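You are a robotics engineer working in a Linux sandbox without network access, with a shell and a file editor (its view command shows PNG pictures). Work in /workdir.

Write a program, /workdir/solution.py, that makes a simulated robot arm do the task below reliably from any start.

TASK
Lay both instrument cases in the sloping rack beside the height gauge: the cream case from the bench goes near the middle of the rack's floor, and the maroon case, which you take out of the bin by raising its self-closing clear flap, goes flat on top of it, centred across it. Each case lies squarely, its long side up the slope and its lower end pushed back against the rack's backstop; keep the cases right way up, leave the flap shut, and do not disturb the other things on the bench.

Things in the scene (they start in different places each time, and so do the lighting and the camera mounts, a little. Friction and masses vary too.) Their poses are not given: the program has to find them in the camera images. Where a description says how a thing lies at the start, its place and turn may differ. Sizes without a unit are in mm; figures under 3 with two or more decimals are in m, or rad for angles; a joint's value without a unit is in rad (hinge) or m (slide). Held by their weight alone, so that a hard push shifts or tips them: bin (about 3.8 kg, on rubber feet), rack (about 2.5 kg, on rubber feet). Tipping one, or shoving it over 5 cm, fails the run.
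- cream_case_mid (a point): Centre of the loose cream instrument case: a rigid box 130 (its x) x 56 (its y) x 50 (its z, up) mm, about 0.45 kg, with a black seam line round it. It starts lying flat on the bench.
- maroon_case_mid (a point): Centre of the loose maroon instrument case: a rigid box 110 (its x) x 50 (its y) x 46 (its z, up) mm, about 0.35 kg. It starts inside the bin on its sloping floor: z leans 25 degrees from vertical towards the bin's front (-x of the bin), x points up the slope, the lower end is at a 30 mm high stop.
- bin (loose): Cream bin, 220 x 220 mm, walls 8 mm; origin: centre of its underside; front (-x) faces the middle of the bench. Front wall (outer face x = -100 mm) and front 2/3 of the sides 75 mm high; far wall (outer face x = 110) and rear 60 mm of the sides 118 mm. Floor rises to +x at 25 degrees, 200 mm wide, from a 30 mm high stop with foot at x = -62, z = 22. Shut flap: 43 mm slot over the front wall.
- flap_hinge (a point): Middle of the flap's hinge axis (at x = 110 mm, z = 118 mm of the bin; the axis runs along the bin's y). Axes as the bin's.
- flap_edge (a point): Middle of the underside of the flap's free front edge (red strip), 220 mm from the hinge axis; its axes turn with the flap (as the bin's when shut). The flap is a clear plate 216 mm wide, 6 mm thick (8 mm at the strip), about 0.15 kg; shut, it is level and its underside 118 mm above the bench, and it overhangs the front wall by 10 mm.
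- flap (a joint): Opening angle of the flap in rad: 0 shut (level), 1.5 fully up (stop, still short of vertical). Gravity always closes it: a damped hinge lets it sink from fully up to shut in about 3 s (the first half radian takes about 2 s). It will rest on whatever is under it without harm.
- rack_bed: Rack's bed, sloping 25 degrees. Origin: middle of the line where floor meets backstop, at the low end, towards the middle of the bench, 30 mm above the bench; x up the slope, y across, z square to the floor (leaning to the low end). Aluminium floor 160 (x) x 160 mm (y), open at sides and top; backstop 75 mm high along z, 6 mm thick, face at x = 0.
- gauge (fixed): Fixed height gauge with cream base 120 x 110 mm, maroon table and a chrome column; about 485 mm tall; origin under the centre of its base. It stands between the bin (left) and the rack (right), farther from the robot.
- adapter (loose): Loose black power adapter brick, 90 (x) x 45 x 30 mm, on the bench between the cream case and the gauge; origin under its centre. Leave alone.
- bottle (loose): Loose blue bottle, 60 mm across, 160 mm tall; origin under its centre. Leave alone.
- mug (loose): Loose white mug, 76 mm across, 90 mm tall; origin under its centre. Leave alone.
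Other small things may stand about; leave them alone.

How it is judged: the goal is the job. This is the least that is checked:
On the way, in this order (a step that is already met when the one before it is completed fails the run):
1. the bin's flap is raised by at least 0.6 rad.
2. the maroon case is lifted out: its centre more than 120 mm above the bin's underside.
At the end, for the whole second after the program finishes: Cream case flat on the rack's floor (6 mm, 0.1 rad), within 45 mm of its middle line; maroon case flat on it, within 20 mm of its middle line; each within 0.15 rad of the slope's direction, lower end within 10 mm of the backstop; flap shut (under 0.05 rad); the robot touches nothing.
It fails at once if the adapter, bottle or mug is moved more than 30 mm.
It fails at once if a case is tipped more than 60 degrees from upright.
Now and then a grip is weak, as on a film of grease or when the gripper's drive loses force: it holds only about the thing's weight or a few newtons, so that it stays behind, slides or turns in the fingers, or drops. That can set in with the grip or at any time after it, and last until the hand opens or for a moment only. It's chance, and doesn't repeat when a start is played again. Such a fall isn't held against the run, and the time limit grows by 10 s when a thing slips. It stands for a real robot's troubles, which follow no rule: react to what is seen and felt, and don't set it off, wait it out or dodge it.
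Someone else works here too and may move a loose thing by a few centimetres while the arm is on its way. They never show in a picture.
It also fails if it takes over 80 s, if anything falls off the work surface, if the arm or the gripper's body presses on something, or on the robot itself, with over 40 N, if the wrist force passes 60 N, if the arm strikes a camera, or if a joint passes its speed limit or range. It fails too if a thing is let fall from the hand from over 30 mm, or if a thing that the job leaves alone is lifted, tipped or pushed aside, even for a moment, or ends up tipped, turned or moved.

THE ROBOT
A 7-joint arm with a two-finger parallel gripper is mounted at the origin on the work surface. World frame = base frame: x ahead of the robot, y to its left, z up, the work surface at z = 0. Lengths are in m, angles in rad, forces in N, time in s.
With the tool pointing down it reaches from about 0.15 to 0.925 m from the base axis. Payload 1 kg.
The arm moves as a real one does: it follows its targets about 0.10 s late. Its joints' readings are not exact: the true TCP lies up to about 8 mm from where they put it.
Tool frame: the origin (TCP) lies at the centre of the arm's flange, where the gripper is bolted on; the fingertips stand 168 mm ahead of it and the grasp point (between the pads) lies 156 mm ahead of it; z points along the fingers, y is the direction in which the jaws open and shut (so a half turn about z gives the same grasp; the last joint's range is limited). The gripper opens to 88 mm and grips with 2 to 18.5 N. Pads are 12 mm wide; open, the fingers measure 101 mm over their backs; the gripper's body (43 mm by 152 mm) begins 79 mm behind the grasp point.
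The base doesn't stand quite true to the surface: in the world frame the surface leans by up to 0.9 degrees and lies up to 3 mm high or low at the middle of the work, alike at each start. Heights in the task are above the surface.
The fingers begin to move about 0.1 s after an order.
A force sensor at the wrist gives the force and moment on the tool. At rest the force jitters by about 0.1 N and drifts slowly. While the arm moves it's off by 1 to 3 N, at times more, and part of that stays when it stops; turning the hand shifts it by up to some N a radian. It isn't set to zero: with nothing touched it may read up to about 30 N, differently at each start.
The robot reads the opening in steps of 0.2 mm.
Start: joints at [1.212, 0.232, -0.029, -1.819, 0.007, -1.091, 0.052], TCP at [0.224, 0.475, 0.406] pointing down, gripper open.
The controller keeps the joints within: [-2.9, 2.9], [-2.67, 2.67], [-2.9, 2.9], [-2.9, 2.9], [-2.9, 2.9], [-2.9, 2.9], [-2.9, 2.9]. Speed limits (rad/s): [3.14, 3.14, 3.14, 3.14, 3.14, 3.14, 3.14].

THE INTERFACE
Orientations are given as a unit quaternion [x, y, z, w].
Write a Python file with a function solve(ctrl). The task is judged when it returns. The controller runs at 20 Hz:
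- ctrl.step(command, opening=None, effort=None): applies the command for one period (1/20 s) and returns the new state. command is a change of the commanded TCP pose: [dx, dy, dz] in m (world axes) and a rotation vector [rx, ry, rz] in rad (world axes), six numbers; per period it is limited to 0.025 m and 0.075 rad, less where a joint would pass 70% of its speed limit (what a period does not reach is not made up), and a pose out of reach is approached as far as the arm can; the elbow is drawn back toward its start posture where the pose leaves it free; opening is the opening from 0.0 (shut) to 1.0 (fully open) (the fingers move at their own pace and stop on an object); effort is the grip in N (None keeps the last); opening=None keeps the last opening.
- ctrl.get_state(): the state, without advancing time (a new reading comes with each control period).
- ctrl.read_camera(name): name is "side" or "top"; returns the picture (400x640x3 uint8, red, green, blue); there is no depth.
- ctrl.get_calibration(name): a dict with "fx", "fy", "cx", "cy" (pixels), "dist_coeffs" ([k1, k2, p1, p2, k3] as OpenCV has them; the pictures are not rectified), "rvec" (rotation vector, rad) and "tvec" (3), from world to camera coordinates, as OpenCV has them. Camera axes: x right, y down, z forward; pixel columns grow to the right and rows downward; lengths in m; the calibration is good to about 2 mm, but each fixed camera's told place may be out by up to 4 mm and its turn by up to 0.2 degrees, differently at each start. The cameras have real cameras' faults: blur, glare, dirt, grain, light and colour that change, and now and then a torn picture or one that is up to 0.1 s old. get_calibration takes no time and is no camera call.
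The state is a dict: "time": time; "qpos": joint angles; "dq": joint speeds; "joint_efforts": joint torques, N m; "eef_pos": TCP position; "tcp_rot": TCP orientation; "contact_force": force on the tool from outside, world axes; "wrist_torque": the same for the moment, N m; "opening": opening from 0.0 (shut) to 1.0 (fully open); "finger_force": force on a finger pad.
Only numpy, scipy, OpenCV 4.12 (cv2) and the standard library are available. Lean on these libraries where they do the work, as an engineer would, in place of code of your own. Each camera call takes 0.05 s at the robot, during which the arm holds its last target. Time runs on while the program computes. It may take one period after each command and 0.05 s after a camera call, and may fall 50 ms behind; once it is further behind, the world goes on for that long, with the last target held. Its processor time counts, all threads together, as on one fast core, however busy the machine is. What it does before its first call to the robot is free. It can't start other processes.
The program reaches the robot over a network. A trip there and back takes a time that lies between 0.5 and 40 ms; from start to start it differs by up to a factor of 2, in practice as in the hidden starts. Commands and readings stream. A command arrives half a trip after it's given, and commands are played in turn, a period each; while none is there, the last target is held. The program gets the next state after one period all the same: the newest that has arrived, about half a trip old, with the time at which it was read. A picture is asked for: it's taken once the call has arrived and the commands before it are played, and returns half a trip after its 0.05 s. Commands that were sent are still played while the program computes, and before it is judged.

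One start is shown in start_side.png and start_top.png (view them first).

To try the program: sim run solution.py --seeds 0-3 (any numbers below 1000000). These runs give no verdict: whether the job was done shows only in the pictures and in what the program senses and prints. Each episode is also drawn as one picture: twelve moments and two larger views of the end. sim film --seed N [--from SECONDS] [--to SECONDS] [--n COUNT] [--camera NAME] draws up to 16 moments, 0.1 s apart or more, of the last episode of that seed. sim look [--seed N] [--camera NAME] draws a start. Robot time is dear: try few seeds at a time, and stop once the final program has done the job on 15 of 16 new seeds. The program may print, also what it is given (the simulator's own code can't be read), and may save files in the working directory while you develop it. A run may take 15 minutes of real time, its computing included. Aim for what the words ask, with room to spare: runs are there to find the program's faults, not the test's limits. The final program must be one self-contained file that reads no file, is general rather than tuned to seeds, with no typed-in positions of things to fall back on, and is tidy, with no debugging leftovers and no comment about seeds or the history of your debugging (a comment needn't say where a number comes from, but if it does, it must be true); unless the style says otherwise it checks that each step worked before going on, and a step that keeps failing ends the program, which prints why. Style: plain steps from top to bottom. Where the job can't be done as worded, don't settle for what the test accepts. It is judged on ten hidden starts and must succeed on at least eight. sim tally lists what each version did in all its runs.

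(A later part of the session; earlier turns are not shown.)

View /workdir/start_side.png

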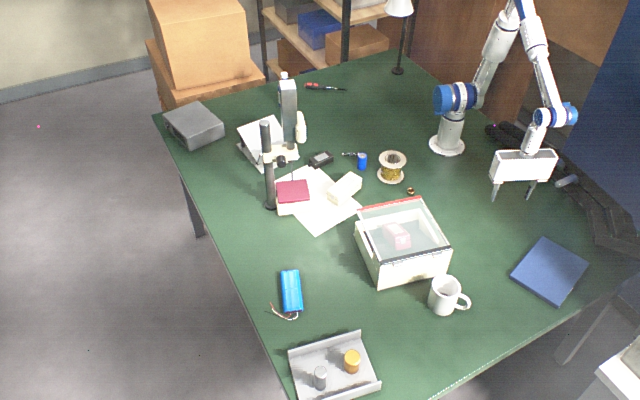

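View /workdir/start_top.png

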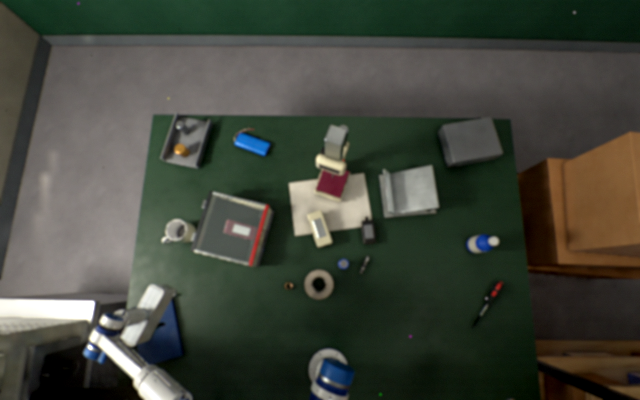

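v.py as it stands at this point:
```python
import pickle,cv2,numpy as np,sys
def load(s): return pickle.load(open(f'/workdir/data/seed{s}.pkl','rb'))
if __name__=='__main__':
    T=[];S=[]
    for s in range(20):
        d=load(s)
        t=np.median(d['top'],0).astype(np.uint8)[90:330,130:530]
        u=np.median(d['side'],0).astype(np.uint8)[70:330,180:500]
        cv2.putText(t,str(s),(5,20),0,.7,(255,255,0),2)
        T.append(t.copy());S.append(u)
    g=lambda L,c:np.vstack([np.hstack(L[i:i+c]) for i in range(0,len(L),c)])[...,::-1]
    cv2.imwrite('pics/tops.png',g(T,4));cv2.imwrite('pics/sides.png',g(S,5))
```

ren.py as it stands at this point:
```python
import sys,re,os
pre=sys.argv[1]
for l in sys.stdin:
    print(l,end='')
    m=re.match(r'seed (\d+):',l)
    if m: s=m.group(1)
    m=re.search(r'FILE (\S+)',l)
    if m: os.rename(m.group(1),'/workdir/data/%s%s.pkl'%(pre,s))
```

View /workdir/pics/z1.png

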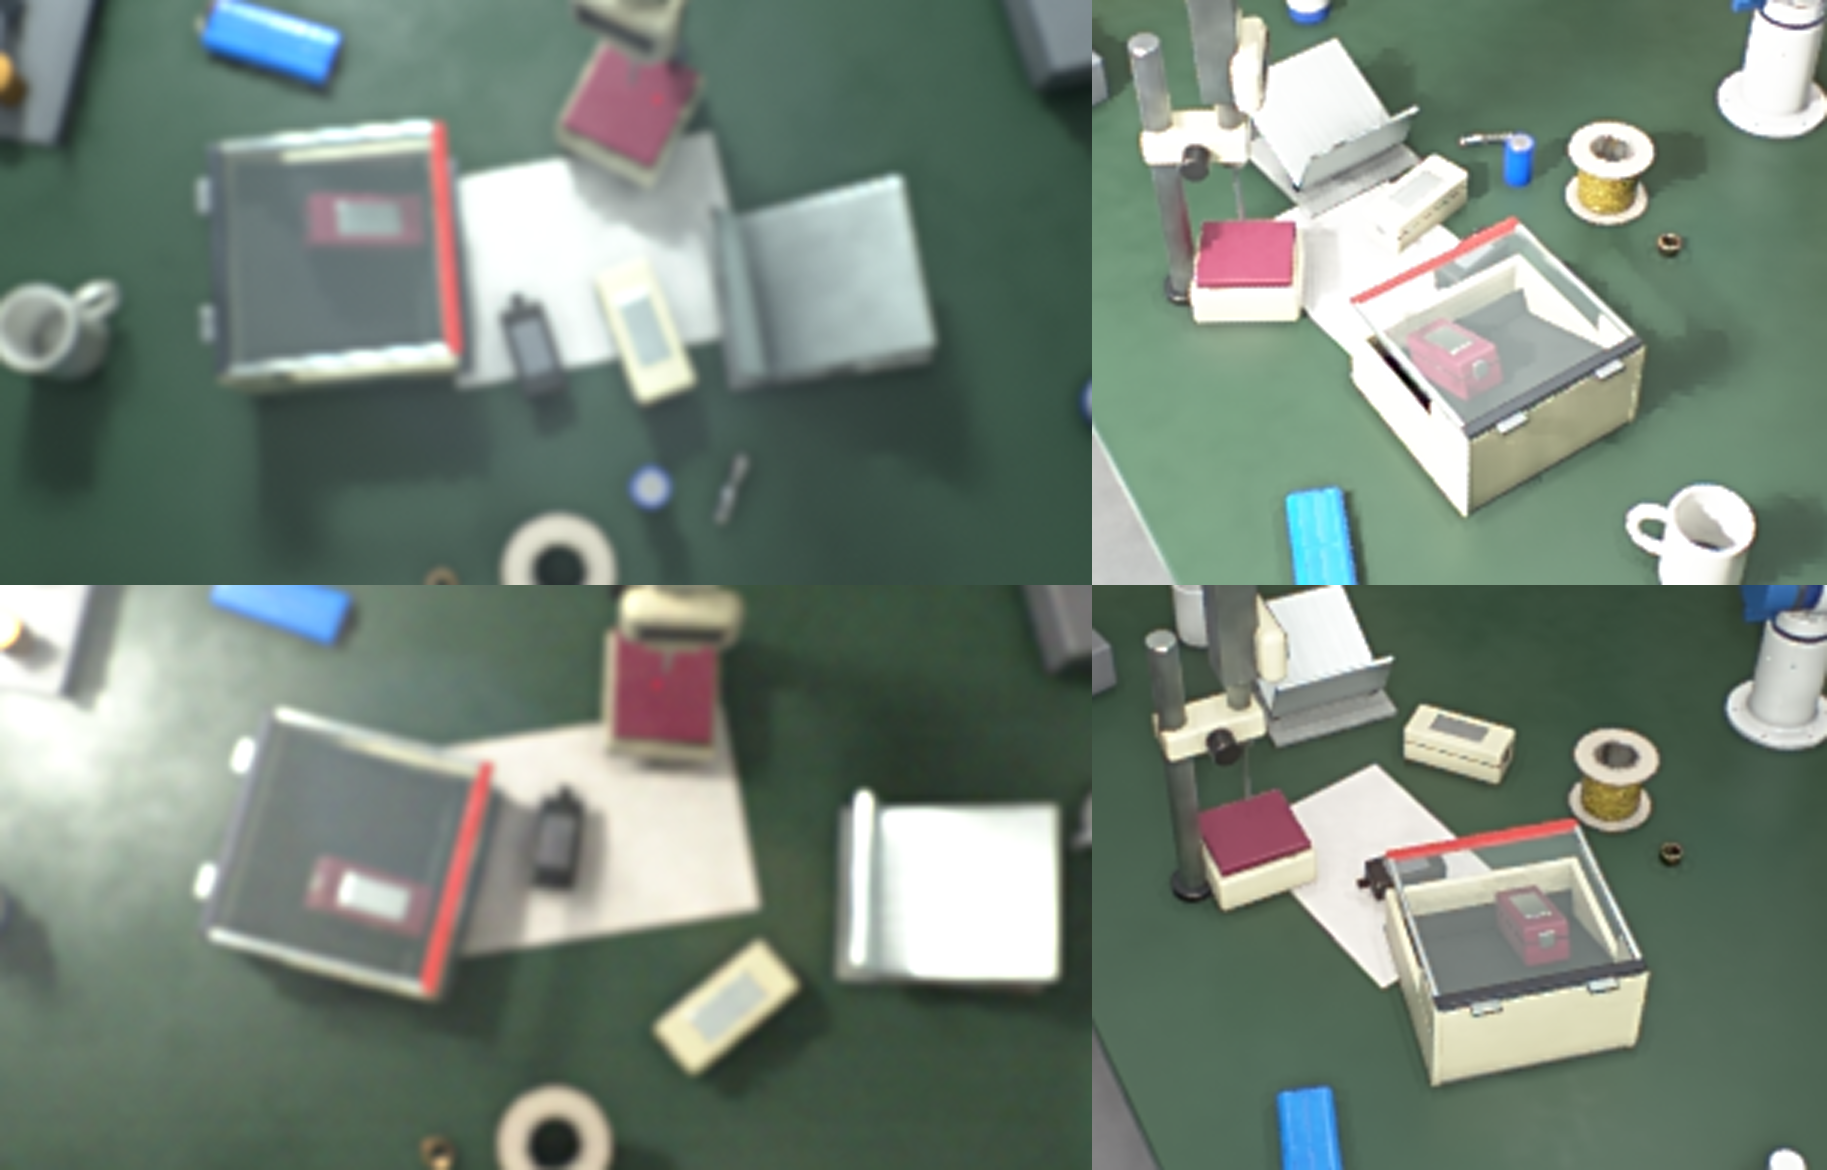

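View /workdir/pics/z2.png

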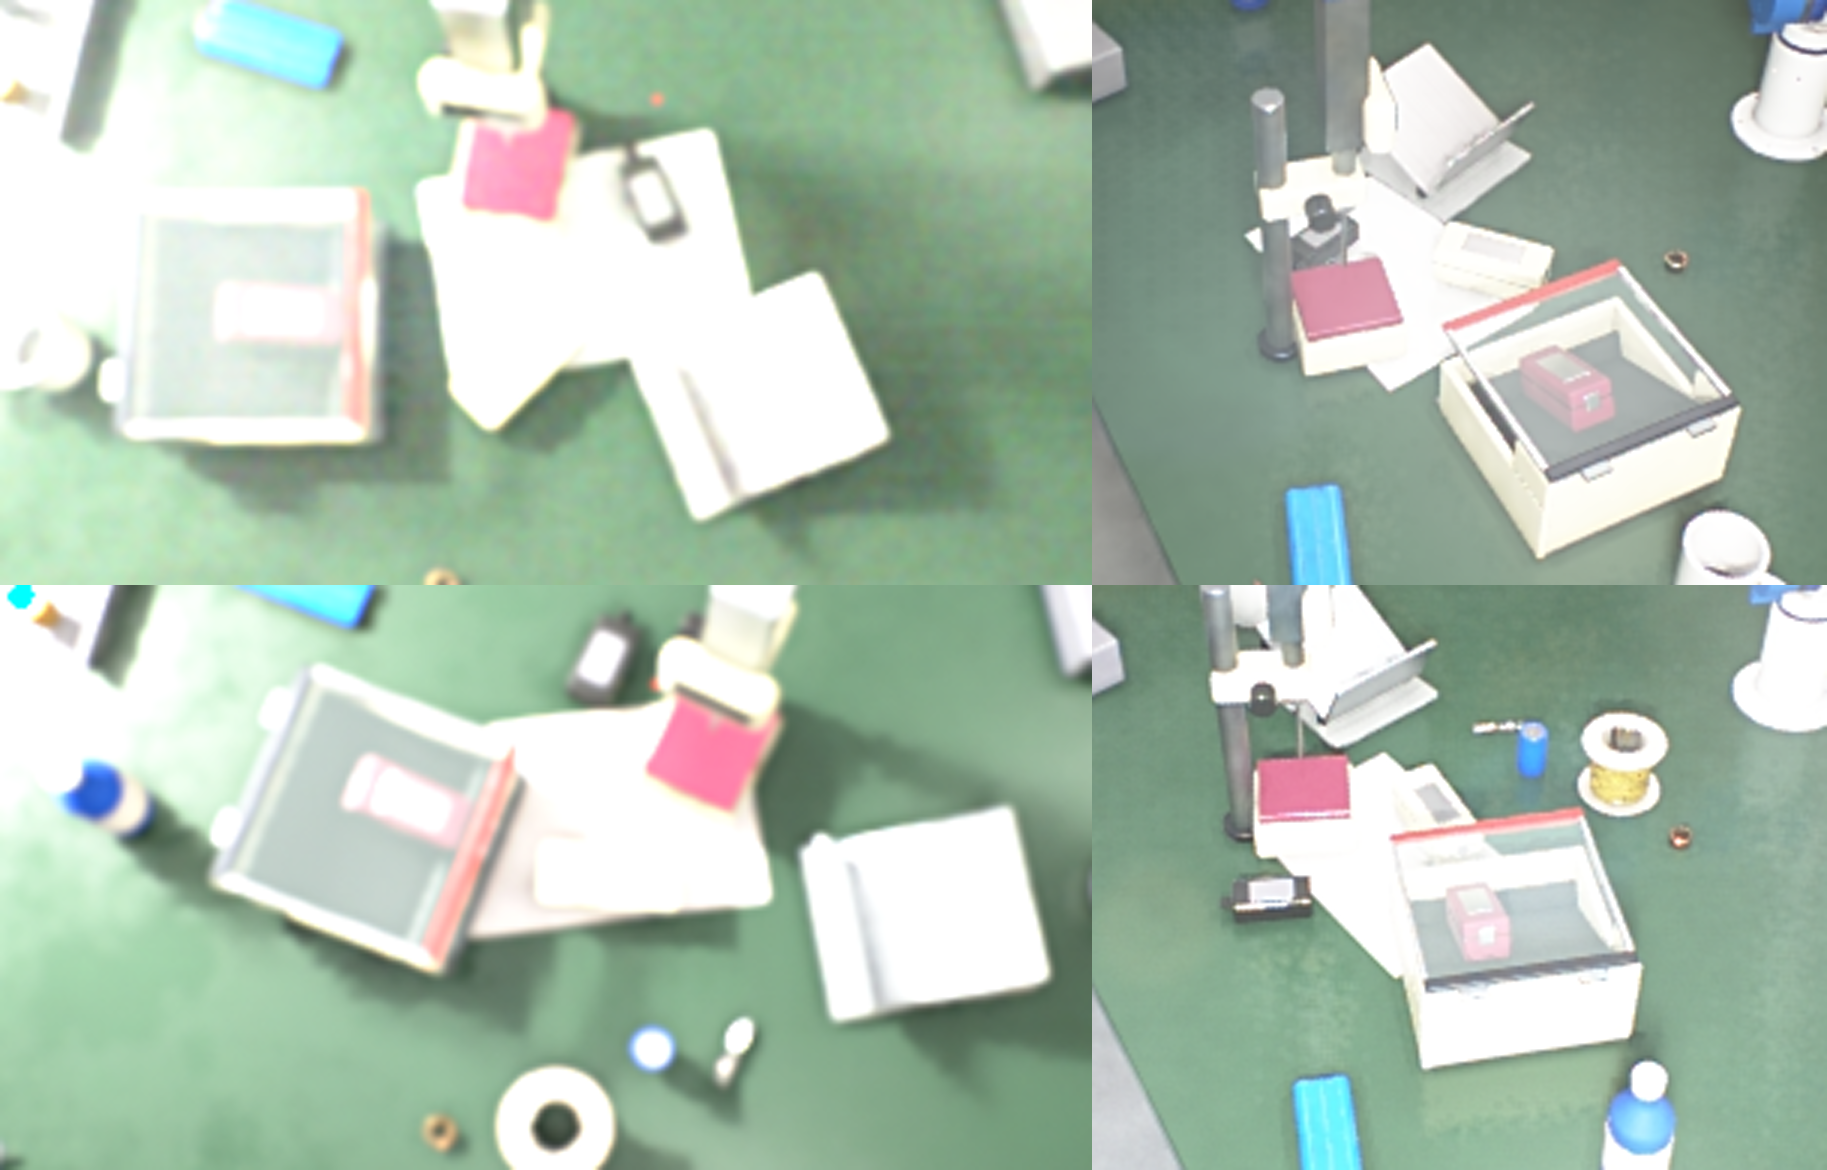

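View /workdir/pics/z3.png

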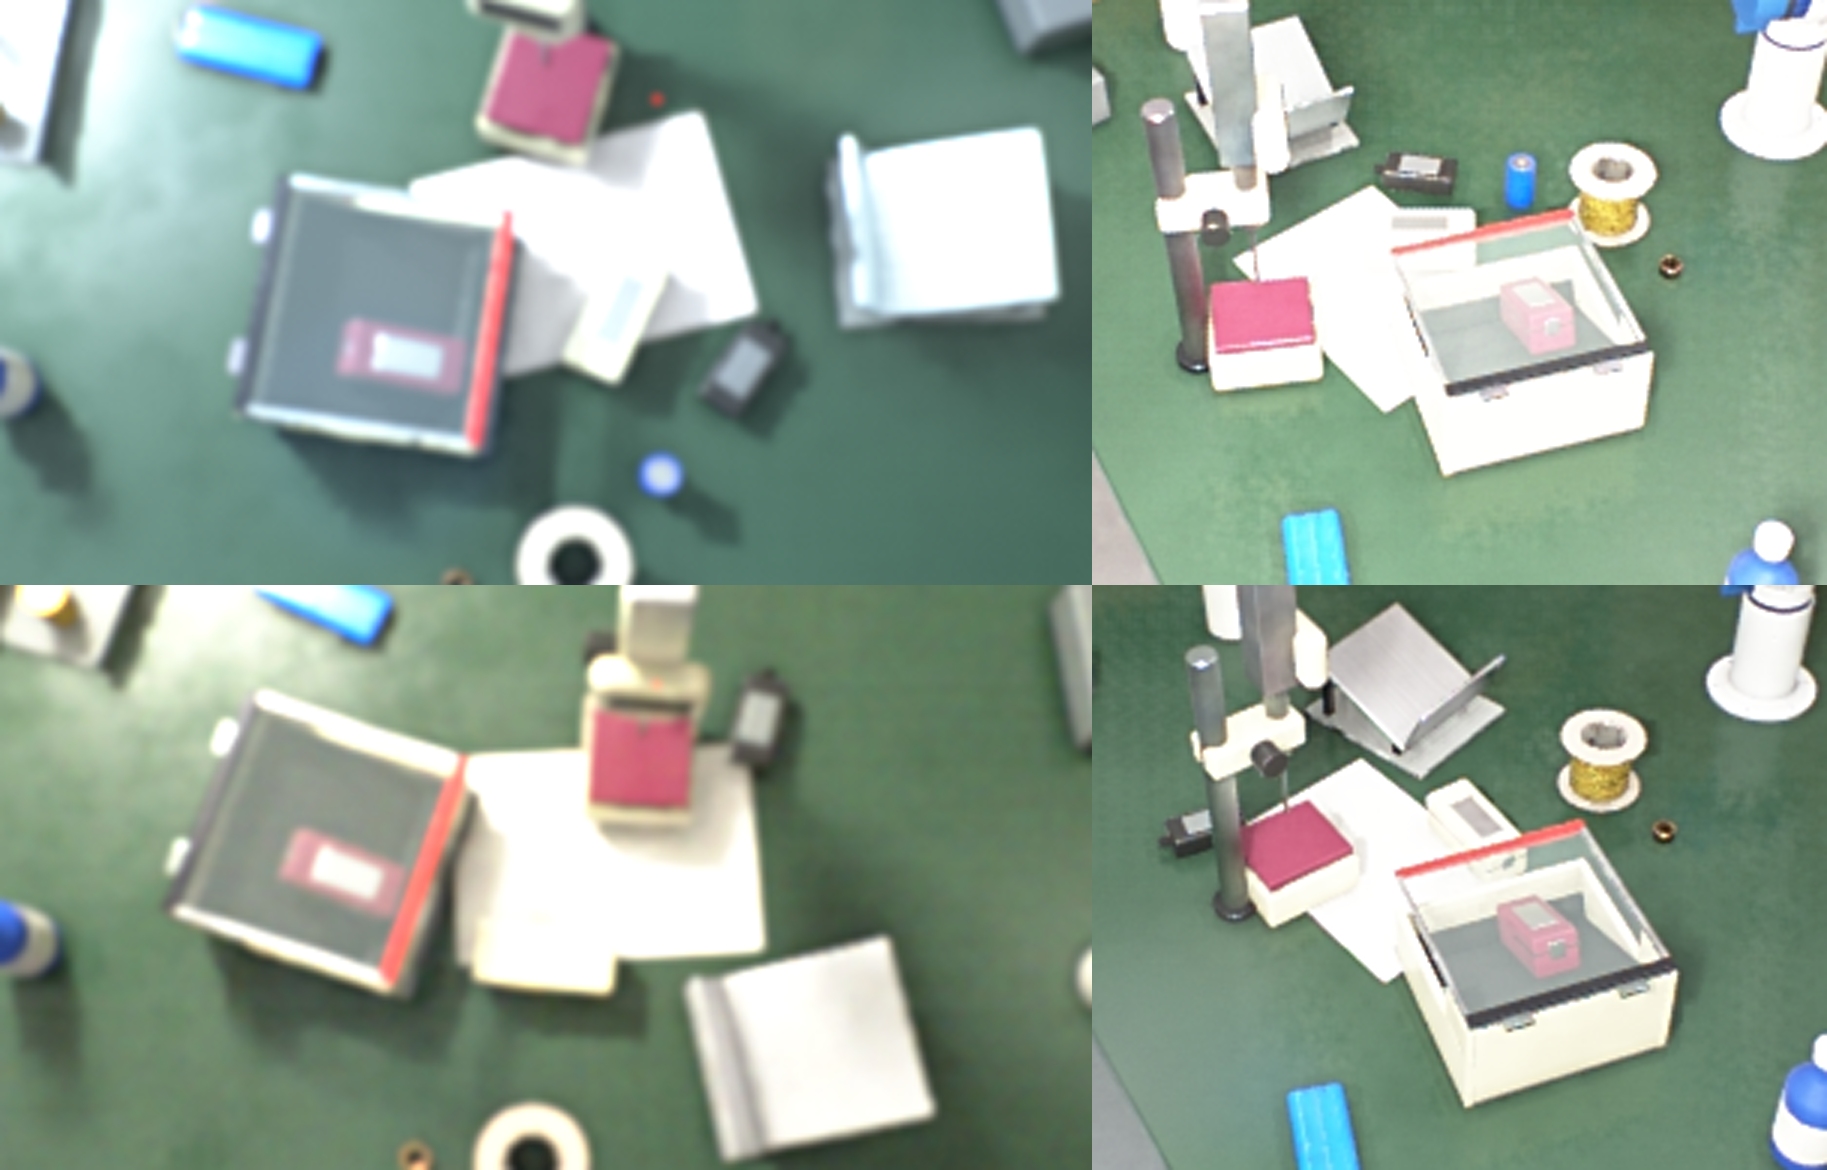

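```bash
cd /workdir; cat > t1.py <<'E'
from v import *
for s in range(20):
    d=load(s);o=[]
    for n in('side','top'):
        c=d[n+'_cal'];R=cv2.Rodrigues(c['rvec'])[0];o.append((-R.T@c['tvec']).round(3))
        a=np.array(d[n]).astype(float)[:,150:280,220:440]
        o.append(a.mean((1,2,3)).round(0)); o.append(round(np.median(a.std(0)),1))
    print(s,*o)
E
python3 t1.py
cat > mv.py <<'E'
import numpy as np, pickle, uuid
from scipy.spatial.transform import Rotation as Rot
def solve(ctrl):
    L=[];I=[]
    s=ctrl.get_state(); p=s['eef_pos'].copy(); R=Rot.from_quat(s['tcp_rot'])
    def go(p1,R1,T,op=None):
        nonlocal p,R
        n=int(T*20);p0=p.copy();R0=R;rv=(R1*R0.inv()).as_rotvec()
        for i in range(1,n+11):
            u=min(i/n,1);u=u*u*(3-2*u)
            pn=p0+u*(np.array(p1)-p0);Rn=Rot.from_rotvec(u*rv)*R0
            s=ctrl.step(np.r_[pn-p,(Rn*R.inv()).as_rotvec()],opening=op);p=pn;R=Rn
            s=dict(s);s['cp']=p.copy();s['cq']=R.as_quat();L.append(s)
        I.append((s,ctrl.read_camera('side'),ctrl.read_camera('top')))
    def ori(yaw,t): return Rot.from_euler('z',yaw)*Rot.from_euler('y',-t)*Rot.from_euler('x',np.pi)
    go([.42,.15,.40],ori(1.57,0),1.5)
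    go([.42,.05,.40],ori(1.4,1.0),1.5,0.)
    go([.42,.05,.40],ori(1.4,.44),1.2,1.)
    go([.42,.0,.36],ori(0,0),1.8,0.5)
    go([.42,-.2,.40],ori(1.7,-.44),2,1.)
    go([.40,-.2,.44],ori(-1.4,.44),3.5,1.)
    f='/workdir/data/tmp_%s.pkl'%uuid.uuid4().hex[:8]
    pickle.dump((L,I,{n:ctrl.get_calibration(n) for n in('side','top')}),open(f,'wb'));print('FILE',f)
E
sim run mv.py --seeds 13 | python3 ren.py mv; ls pics
```

```text
0 [1.167 1.052 1.191] [141. 140. 139. 140. 140. 140.] 0.9 [0.344 0.006 1.254] [150. 146. 151. 146. 145. 146.] 2.7
1 [1.167 1.067 1.205] [157. 158. 160. 158. 161. 160.] 2.5 [0.329 0.016 1.277] [119. 117. 118. 119. 120. 119.] 1.2
2 [1.162 1.07  1.227] [134. 134. 134. 138. 135.] 1.5 [0.338 0.034 1.28 ] [ 99.  98. 101.  98.  98.] 3.3
3 [1.147 1.074 1.191] [130. 133. 130. 129. 130.] 1.7 [0.352 0.017 1.281] [137. 138. 137. 136. 136.] 1.5
4 [1.182 1.041 1.22 ] [126. 125. 125. 125. 127.] 4.9 [0.329 0.003 1.281] [132. 132. 132. 136. 132.] 3.8
5 [1.151 1.064 1.21 ] [171. 175. 176. 174. 176.] 2.6 [0.338 0.028 1.268] [148. 150. 151. 150. 147.] 1.8
6 [1.168 1.051 1.203] [157. 163. 156. 157. 156.] 5.2 [0.366 0.002 1.269] [126. 122. 126. 127. 128.] 5.0
7 [1.149 1.047 1.211] [167. 168. 166. 167. 170.] 2.3 [0.326 0.007 1.26 ] [131. 131. 130. 132. 132.] 1.0
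8 [1.182 1.055 1.228] [156. 155. 154. 151. 155.] 2.0 [0.36  0.026 1.271] [56. 57. 57. 57. 56.] 3.8
9 [1.181 1.068 1.214] [171. 174. 170. 169. 170.] 2.0 [0.337 0.015 1.28 ] [190. 190. 190. 190. 188.] 3.8
10 [1.184 1.07  1.229] [127. 133. 135. 128. 136.] 6.1 [0.364 0.008 1.286] [145. 145. 146. 142. 145.] 1.9
11 [1.173 1.051 1.232] [170. 175. 180. 168. 194.] 19.5 [0.336 0.009 1.286] [207. 218. 211. 221. 202.] 19.9
12 [1.151 1.07  1.222] [150. 157. 142. 158. 150.] 9.5 [0.348 0.023 1.27 ] [141. 137. 141. 141. 141.] 2.1
13 [1.154 1.059 1.22 ] [120. 119. 120. 121. 120.] 0.5 [0.362 0.013 1.281] [120. 122. 120. 121. 122.] 2.3
14 [1.159 1.049 1.209] [177. 174. 175. 175. 173.] 2.2 [0.359 0.014 1.273] [122. 123. 125. 122. 125.] 12.2
15 [1.162 1.063 1.221] [156. 160. 157. 154. 153.] 3.0 [0.334 0.021 1.28 ] [139. 139. 139. 142. 142.] 1.9
16 [1.184 1.042 1.196] [152. 153. 152. 152. 152.] 1.2 [ 0.34  -0.006  1.278] [148. 148. 148. 149. 153.] 3.1
17 [1.163 1.044 1.193] [147. 146. 146. 147. 147.] 5.3 [0.367 0.028 1.266] [154. 151. 153. 155. 157.] 4.1
18 [1.156 1.062 1.224] [177. 179. 177. 178. 177.] 1.6 [ 3.480e-01 -1.000e-03  1.281e+00] [184. 184. 184. 191. 184.] 3.4
19 [1.164 1.052 1.215] [144. 142. 143. 142. 145.] 1.2 [0.36  0.008 1.276] [115. 115. 115. 115. 115.] 0.5
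seed 13: ran (16.42 s)
  peaks (forces smoothed over 0.04 s; joint_speed as a share of its limit): {'wrist_N': 0.52, 'joint_speed': 0.45}; upsets: ['cream_case was moved 32 mm at 7.1 s']
  printed:
    FILE /workdir/data/tmp_791fa11c.pkl
seed 13 drawn, picture: /workdir/pics/film_21_13.png
1 run
film_21_13.png
look_1.png
look_2.png
sides.png
tops.png
z1.png
z2.png
z3.png
```

View /workdir/pics/film_21_13.png

```bash
cd /workdir; cat > t2.py <<'E'
import pickle,numpy as np,cv2
from scipy.spatial.transform import Rotation as Rot
from scipy.optimize import least_squares
np.set_printoptions(precision=3,suppress=True,linewidth=170)
L,I,C=pickle.load(open('data/mv13.pkl','rb'))
for s in L[::5]: print('%.2f'%s['time'],s['qpos'],s['eef_pos'],(s['eef_pos']-s['cp'])*1e3,s['contact_force'],s['wrist_torque'],round(s['opening'],2))
Q=np.array([s['qpos'] for s in L]);P=np.array([s['eef_pos'] for s in L]);RR=Rot.from_quat([s['tcp_rot'] for s in L])
ax=np.array([[0,0,1],[0,1,0],[0,0,1],[0,-1,0],[0,0,1],[0,-1,0],[0,0,1]],float)
def fk(x):
    R=Rot.identity(len(Q));p=np.zeros((len(Q),3))
    offs=[[0,0,0],[0,0,x[0]],[0,0,x[1]],[x[2],0,0],[x[3],0,x[4]],[0,0,0],[x[5],0,x[6]]]
    for i in range(7):
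        p=p+R.apply(offs[i]);R=R*Rot.from_rotvec(Q[:,i:i+1]*ax[i])
    return p,R
r=least_squares(lambda x:(fk(x)[0]-P).ravel(),[.3,.4,0,0,.4,0,.1]);print(r.x,np.abs(r.fun).max())
print((fk(r.x)[1].inv()*RR).as_rotvec()[::60])
cv2.imwrite('pics/mv.png',np.vstack([np.hstack([cv2.resize(a[0:260,280:600],None,fx=1.5,fy=1.5) for _,a,b in I[k:k+3]]) for k in(0,3)]+[np.hstack([cv2.resize(b[140:400,160:480],None,fx=1.5,fy=1.5) for _,a,b in I[k:k+3]]) for k in(0,3)])[...,::-1])
E
python3 t2.py
```

View /workdir/pics/mv.png

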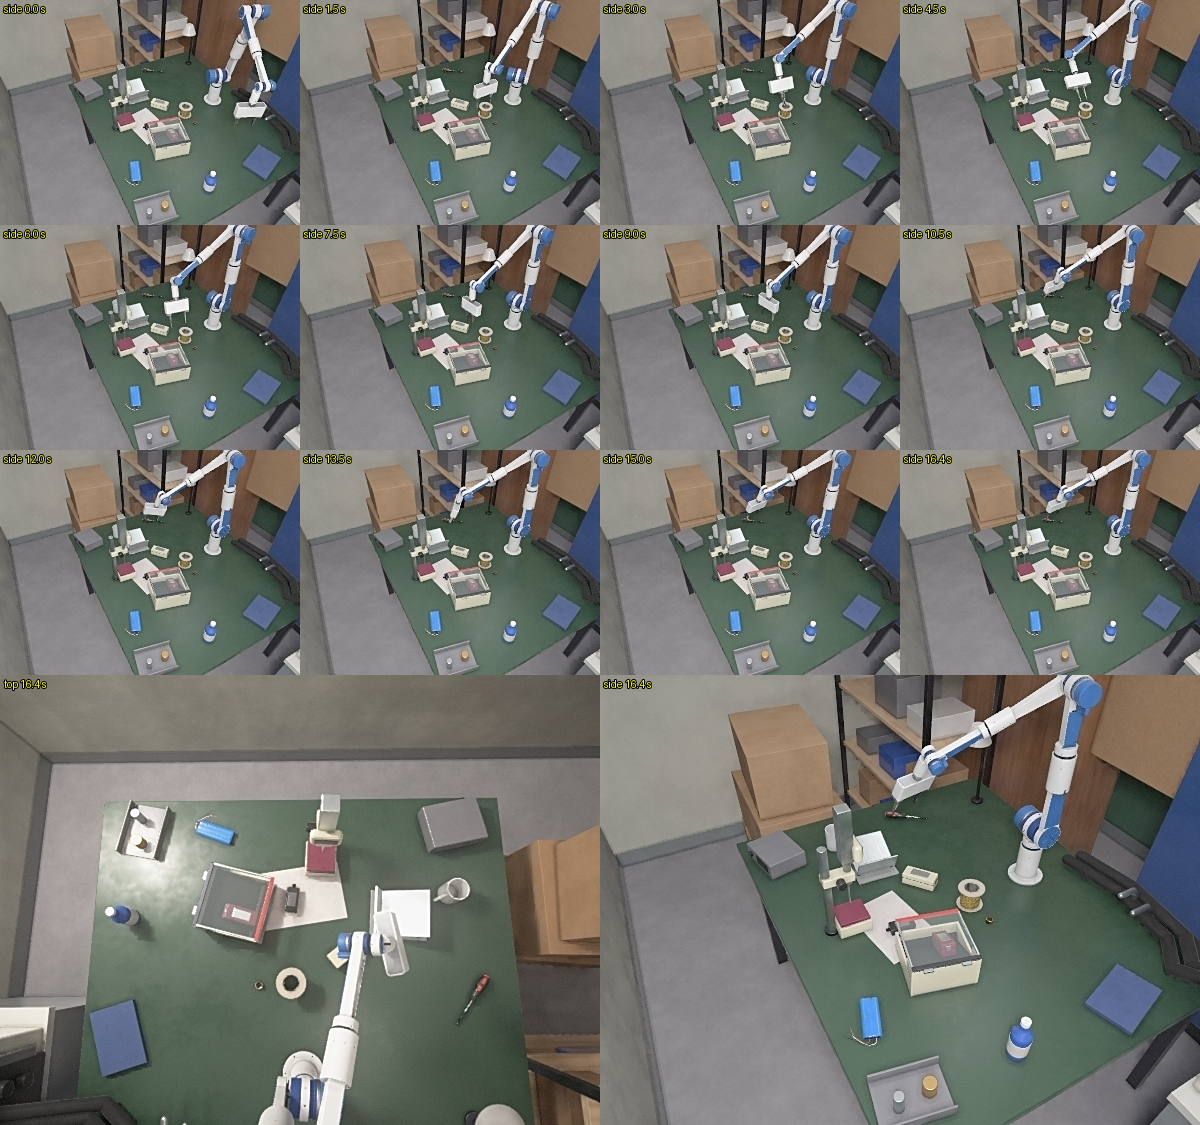

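```text
0.05 [ 1.213  0.232 -0.029 -1.819  0.008 -1.091  0.052] [0.224 0.475 0.406] [-0.619  1.045  0.015] [-1.676 12.547  3.538] [-0.082  0.037 -0.191] 1.0
0.30 [ 1.191  0.215 -0.037 -1.842  0.009 -1.085 -0.009] [0.234 0.458 0.406] [-10.488  17.481   0.577] [-1.711 12.817  3.269] [-0.071  0.062 -0.183] 1.0
0.55 [ 1.115  0.166 -0.075 -1.905  0.014 -1.07  -0.199] [0.268 0.403 0.405] [-15.956  27.217   1.004] [-0.482 13.302  2.36 ] [-0.082  0.049 -0.158] 1.0
0.80 [ 1.     0.12  -0.137 -1.964  0.019 -1.058 -0.481] [0.314 0.327 0.404] [-17.566  30.432   1.316] [ 0.693 11.837  3.724] [-0.09   0.03  -0.118] 1.0
1.05 [ 0.864  0.104 -0.207 -1.987  0.025 -1.051 -0.795] [0.362 0.247 0.403] [-15.416  27.078   1.37 ] [-1.138 12.146  4.246] [-0.107  0.007 -0.084] 1.0
1.30 [ 0.738  0.115 -0.256 -1.981  0.034 -1.049 -1.059] [0.4   0.182 0.401] [-10.711  16.295   1.093] [-1.516 12.855  2.843] [-0.115 -0.008 -0.051] 1.0
1.55 [ 0.663  0.128 -0.267 -1.969  0.039 -1.049 -1.186] [0.419 0.15  0.401] [-1.359  0.483  0.743] [-1.32  12.235  3.412] [-0.118 -0.018 -0.034] 1.0
1.80 [ 0.645  0.128 -0.251 -1.968  0.037 -1.049 -1.193] [0.42 0.15 0.4 ] [0.174 0.086 0.369] [-1.472 12.504  3.671] [-0.098  0.002 -0.033] 1.0
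2.15 [ 0.628  0.125 -0.232 -1.971  0.034 -1.049 -1.19 ] [0.42 0.15 0.4 ] [0.258 0.418 0.407] [-1.271 12.397  3.701] [-0.085 -0.    -0.037] 1.0
2.40 [ 0.597  0.115 -0.224 -1.977  0.09  -1.028 -1.233] [0.42  0.145 0.4  ] [0.009 5.097 0.27 ] [-2.083 12.197  3.595] [-0.093  0.003 -0.034] 0.67
2.65 [ 0.517  0.095 -0.222 -1.992  0.278 -0.987 -1.385] [0.42  0.128 0.4  ] [-0.174  8.242  0.365] [-1.528 11.581  3.352] [-0.08   0.019 -0.046] 0.14
2.90 [ 0.406  0.082 -0.226 -2.009  0.56  -0.986 -1.619] [0.42  0.105 0.4  ] [-0.263 10.402  0.42 ] [-2.244 12.477  3.576] [-0.064  0.035 -0.05 ] 0.0
3.15 [ 0.286  0.086 -0.238 -2.026  0.844 -1.059 -1.852] [0.419 0.081 0.401] [-0.518  8.953  1.5  ] [-3.21  12.613  4.268] [-0.03   0.06  -0.049] 0.0
3.40 [ 0.185  0.104 -0.242 -2.043  1.045 -1.163 -2.007] [0.42  0.06  0.401] [-0.346  5.434  1.378] [-1.373 11.89   2.064] [ 0.     0.075 -0.053] 0.0
3.65 [ 0.124  0.114 -0.23  -2.054  1.13  -1.223 -2.068] [0.42  0.05  0.401] [-0.208 -0.363  1.109] [-1.116 11.558  2.806] [-0.015  0.086 -0.055] 0.0
3.90 [ 0.1    0.114 -0.205 -2.057  1.134 -1.226 -2.071] [0.42 0.05 0.4 ] [0.197 0.169 0.038] [-1.403 11.606  2.733] [-0.017  0.093 -0.051] 0.0
4.26 [ 0.077  0.11  -0.18  -2.06   1.131 -1.222 -2.069] [0.42 0.05 0.4 ] [ 0.073 -0.033  0.271] [-1.471 11.685  2.94 ] [-0.01   0.086 -0.051] 0.0
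4.51 [ 0.072  0.101 -0.164 -2.06   1.083 -1.194 -2.036] [0.419 0.05  0.399] [-0.683 -0.452 -0.656] [-1.303 11.702  3.45 ] [-0.01   0.105 -0.056] 0.34
4.76 [ 0.087  0.082 -0.143 -2.052  0.945 -1.124 -1.936] [0.419 0.049 0.399] [-0.836 -1.243 -0.711] [-1.825 12.159  2.918] [-0.035  0.069 -0.072] 0.87
5.01 [ 0.117  0.065 -0.122 -2.044  0.758 -1.058 -1.795] [0.419 0.049 0.399] [-0.881 -1.2   -0.594] [-1.903 11.523  3.307] [-0.048  0.062 -0.074] 1.0
5.26 [ 0.145  0.055 -0.105 -2.04   0.591 -1.02  -1.666] [0.419 0.049 0.399] [-0.887 -1.056 -0.521] [-1.469 12.708  3.55 ] [-0.059  0.069 -0.089] 1.0
5.51 [ 0.154  0.052 -0.096 -2.039  0.521 -1.01  -1.611] [0.419 0.049 0.4  ] [-0.599 -0.771 -0.26 ] [-1.29  12.299  3.464] [-0.071  0.051 -0.084] 1.0
5.76 [ 0.154  0.051 -0.091 -2.038  0.518 -1.01  -1.609] [0.42 0.05 0.4 ] [-0.205  0.349  0.175] [-1.018 12.228  3.304] [-0.059  0.047 -0.081] 1.0
6.11 [ 0.149  0.051 -0.087 -2.038  0.517 -1.009 -1.606] [0.42 0.05 0.4 ] [0.096 0.378 0.732] [-1.221 12.779  3.317] [-0.051  0.061 -0.09 ] 1.0
6.36 [ 0.149  0.049 -0.087 -2.042  0.493 -0.987 -1.515] [0.421 0.047 0.399] [1.041 1.711 2.99 ] [-1.612 12.228  3.564] [-0.066  0.073 -0.125] 0.57
6.61 [ 0.156  0.048 -0.091 -2.055  0.428 -0.942 -1.29 ] [0.421 0.04  0.394] [1.024 3.382 3.895] [-1.382 12.398  2.878] [-0.053  0.092 -0.181] 0.5
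6.86 [ 0.171  0.05  -0.101 -2.07   0.325 -0.9   -0.969] [0.421 0.031 0.387] [0.607 3.871 5.421] [-1.824 12.358  2.749] [-0.054  0.116 -0.262] 0.5
7.11 [ 0.189  0.062 -0.115 -2.081  0.207 -0.885 -0.613] [0.421 0.021 0.379] [0.587 3.874 5.385] [-1.318 12.958  3.427] [-0.035  0.129 -0.341] 0.5
7.36 [ 0.206  0.081 -0.133 -2.085  0.108 -0.899 -0.29 ] [0.421 0.011 0.371] [0.794 3.286 4.808] [-1.241 12.245  4.56 ] [-0.019  0.132 -0.371] 0.5
7.61 [ 0.216  0.1   -0.147 -2.085  0.047 -0.926 -0.057] [0.421 0.004 0.365] [0.519 2.049 3.371] [-1.303 12.728  4.054] [ 0.004  0.129 -0.402] 0.5
7.86 [ 0.217  0.11  -0.152 -2.085  0.023 -0.942  0.046] [0.42  0.001 0.361] [0.126 0.538 1.466] [-1.091 13.865  3.51 ] [ 0.012  0.115 -0.401] 0.5
8.11 [ 0.214  0.111 -0.151 -2.085  0.02  -0.944  0.054] [ 0.42  -0.001  0.361] [ 0.207 -0.531  1.105] [-0.898 13.373  3.61 ] [ 0.     0.116 -0.391] 0.5
8.46 [ 0.208  0.111 -0.143 -2.087  0.019 -0.944  0.055] [ 0.42 -0.    0.36] [0.205 0.23  0.412] [-0.21 13.52  3.68] [ 0.017  0.11  -0.396] 0.5
8.71 [ 0.194  0.111 -0.14  -2.087  0.004 -0.958 -0.004] [ 0.419 -0.007  0.361] [-0.846  5.583 -1.502] [-1.176 13.367  4.04 ] [ 0.013  0.115 -0.389] 0.83
8.96 [ 0.159  0.113 -0.14  -2.078 -0.046 -0.992 -0.185] [ 0.419 -0.026  0.365] [-0.679 10.941 -2.485] [-3.187 13.331  2.627] [-0.014  0.09  -0.4  ] 1.0
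9.21 [ 0.112  0.116 -0.146 -2.067 -0.13  -1.024 -0.451] [ 0.42  -0.057  0.371] [-0.397 13.879 -3.015] [-0.87  13.216  4.108] [-0.038  0.071 -0.36 ] 1.0
9.46 [ 0.059  0.119 -0.156 -2.059 -0.237 -1.031 -0.76 ] [ 0.42  -0.093  0.378] [-0.379 14.786 -3.241] [-0.669 13.379  4.621] [-0.078  0.054 -0.291] 1.0
9.71 [ 0.006  0.12  -0.168 -2.054 -0.344 -1.001 -1.076] [ 0.42  -0.13   0.386] [-0.272 13.995 -3.141] [-0.398 12.802  4.451] [-0.086  0.022 -0.189] 1.0
9.96 [-0.045  0.12  -0.179 -2.05  -0.431 -0.946 -1.361] [ 0.42  -0.163  0.392] [-0.153 11.528 -2.873] [-1.534 12.468  4.36 ] [-0.117  0.002 -0.1  ] 1.0
10.21 [-0.087  0.12  -0.186 -2.047 -0.484 -0.89  -1.577] [ 0.42  -0.187  0.397] [-0.146  7.283 -2.223] [-0.494 13.608  3.745] [-0.133 -0.012 -0.01 ] 1.0
10.46 [-0.109  0.12  -0.187 -2.045 -0.505 -0.86  -1.678] [ 0.42  -0.198  0.399] [-0.113  1.587 -1.098] [-1.215 12.816  3.901] [-0.129 -0.014  0.008] 1.0
10.71 [-0.112  0.12  -0.187 -2.044 -0.506 -0.858 -1.684] [ 0.42 -0.2   0.4 ] [ 0.047  0.061 -0.426] [-1.041 12.863  3.477] [-0.119 -0.014  0.026] 1.0
11.07 [-0.115  0.118 -0.186 -2.044 -0.507 -0.858 -1.684] [ 0.42  -0.201  0.4  ] [-0.292 -0.599  0.214] [-1.176 13.123  3.511] [-0.112 -0.013  0.022] 1.0
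11.32 [-0.115  0.117 -0.185 -2.044 -0.507 -0.858 -1.65 ] [ 0.42  -0.2    0.401] [ 0.281 -0.326 -0.03 ] [-1.117 13.015  3.682] [-0.111  0.002  0.012] 1.0
11.57 [-0.112  0.115 -0.187 -2.042 -0.504 -0.861 -1.54 ] [ 0.42  -0.2    0.402] [ 0.902  0.1   -0.405] [-1.782 12.925  3.194] [-0.108  0.001 -0.049] 1.0
11.82 [-0.104  0.112 -0.197 -2.04  -0.499 -0.865 -1.362] [ 0.418 -0.2    0.405] [ 1.005  0.003 -0.685] [-0.971 12.916  3.065] [-0.109  0.034 -0.105] 1.0
12.07 [-0.093  0.107 -0.209 -2.037 -0.492 -0.87  -1.129] [ 0.417 -0.2    0.408] [ 1.107  0.008 -0.914] [-1.599 12.716  2.961] [-0.073  0.046 -0.2  ] 1.0
12.32 [-0.081  0.102 -0.223 -2.033 -0.486 -0.876 -0.855] [ 0.415 -0.2    0.411] [ 1.174  0.002 -1.048] [-1.665 13.718  3.419] [-0.031  0.058 -0.289] 1.0
12.57 [-0.069  0.095 -0.235 -2.03  -0.48  -0.882 -0.55 ] [ 0.413 -0.2    0.415] [ 1.231  0.003 -1.135] [-0.59 13.57  2.38] [ 0.03   0.093 -0.364] 1.0
12.82 [-0.059  0.088 -0.247 -2.027 -0.476 -0.888 -0.229] [ 0.411 -0.2    0.42 ] [ 1.237  0.01  -1.15 ] [-0.587 14.439  2.957] [ 0.109  0.099 -0.407] 1.0
13.07 [-0.051  0.08  -0.255 -2.025 -0.474 -0.895  0.096] [ 0.409 -0.2    0.424] [ 1.201  0.002 -1.132] [-0.458 12.585  3.954] [ 0.2    0.102 -0.402] 1.0
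13.32 [-0.045  0.072 -0.261 -2.023 -0.474 -0.901  0.411] [ 0.407 -0.2    0.428] [ 1.148  0.001 -1.024] [-0.958 13.803  3.18 ] [ 0.267  0.112 -0.355] 1.0
13.57 [-0.043  0.064 -0.263 -2.021 -0.474 -0.907  0.703] [ 0.405 -0.2    0.432] [ 1.058  0.077 -0.914] [-0.701 13.423  2.649] [ 0.325  0.095 -0.292] 1.0
13.82 [-0.043  0.057 -0.263 -2.02  -0.476 -0.913  0.957] [ 0.403 -0.2    0.435] [ 0.79  -0.035 -0.648] [-0.147 12.887  3.322] [ 0.374  0.071 -0.217] 1.0
14.07 [-0.046  0.051 -0.261 -2.02  -0.478 -0.918  1.16 ] [ 0.401 -0.2    0.438] [ 0.365 -0.269 -0.346] [-0.468 13.535  4.051] [ 0.396  0.057 -0.153] 1.0
14.32 [-0.052  0.047 -0.253 -2.02  -0.48  -0.922  1.297] [ 0.4  -0.2   0.44] [ 0.305 -0.208  0.107] [-0.273 13.674  2.376] [ 0.39   0.055 -0.09 ] 1.0
14.57 [-0.062  0.044 -0.244 -2.02  -0.481 -0.924  1.356] [ 0.4   -0.2    0.441] [ 0.365 -0.251  0.828] [ 0.513 13.341  2.766] [ 0.379  0.033 -0.074] 1.0
14.82 [-0.072  0.043 -0.233 -2.021 -0.482 -0.925  1.361] [ 0.4   -0.2    0.441] [ 0.423 -0.235  0.91 ] [ 0.143 13.131  3.009] [ 0.405  0.034 -0.071] 1.0
[ 0.594  0.318 -0.029  0.125  0.536 -0.036  0.138] 0.0365245979868595
[[ 0.    -0.    -3.142]
 [ 0.     0.     3.142]
 [-0.    -0.    -3.142]
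 [-0.    -0.     3.142]
 [ 0.     0.     3.142]]
```

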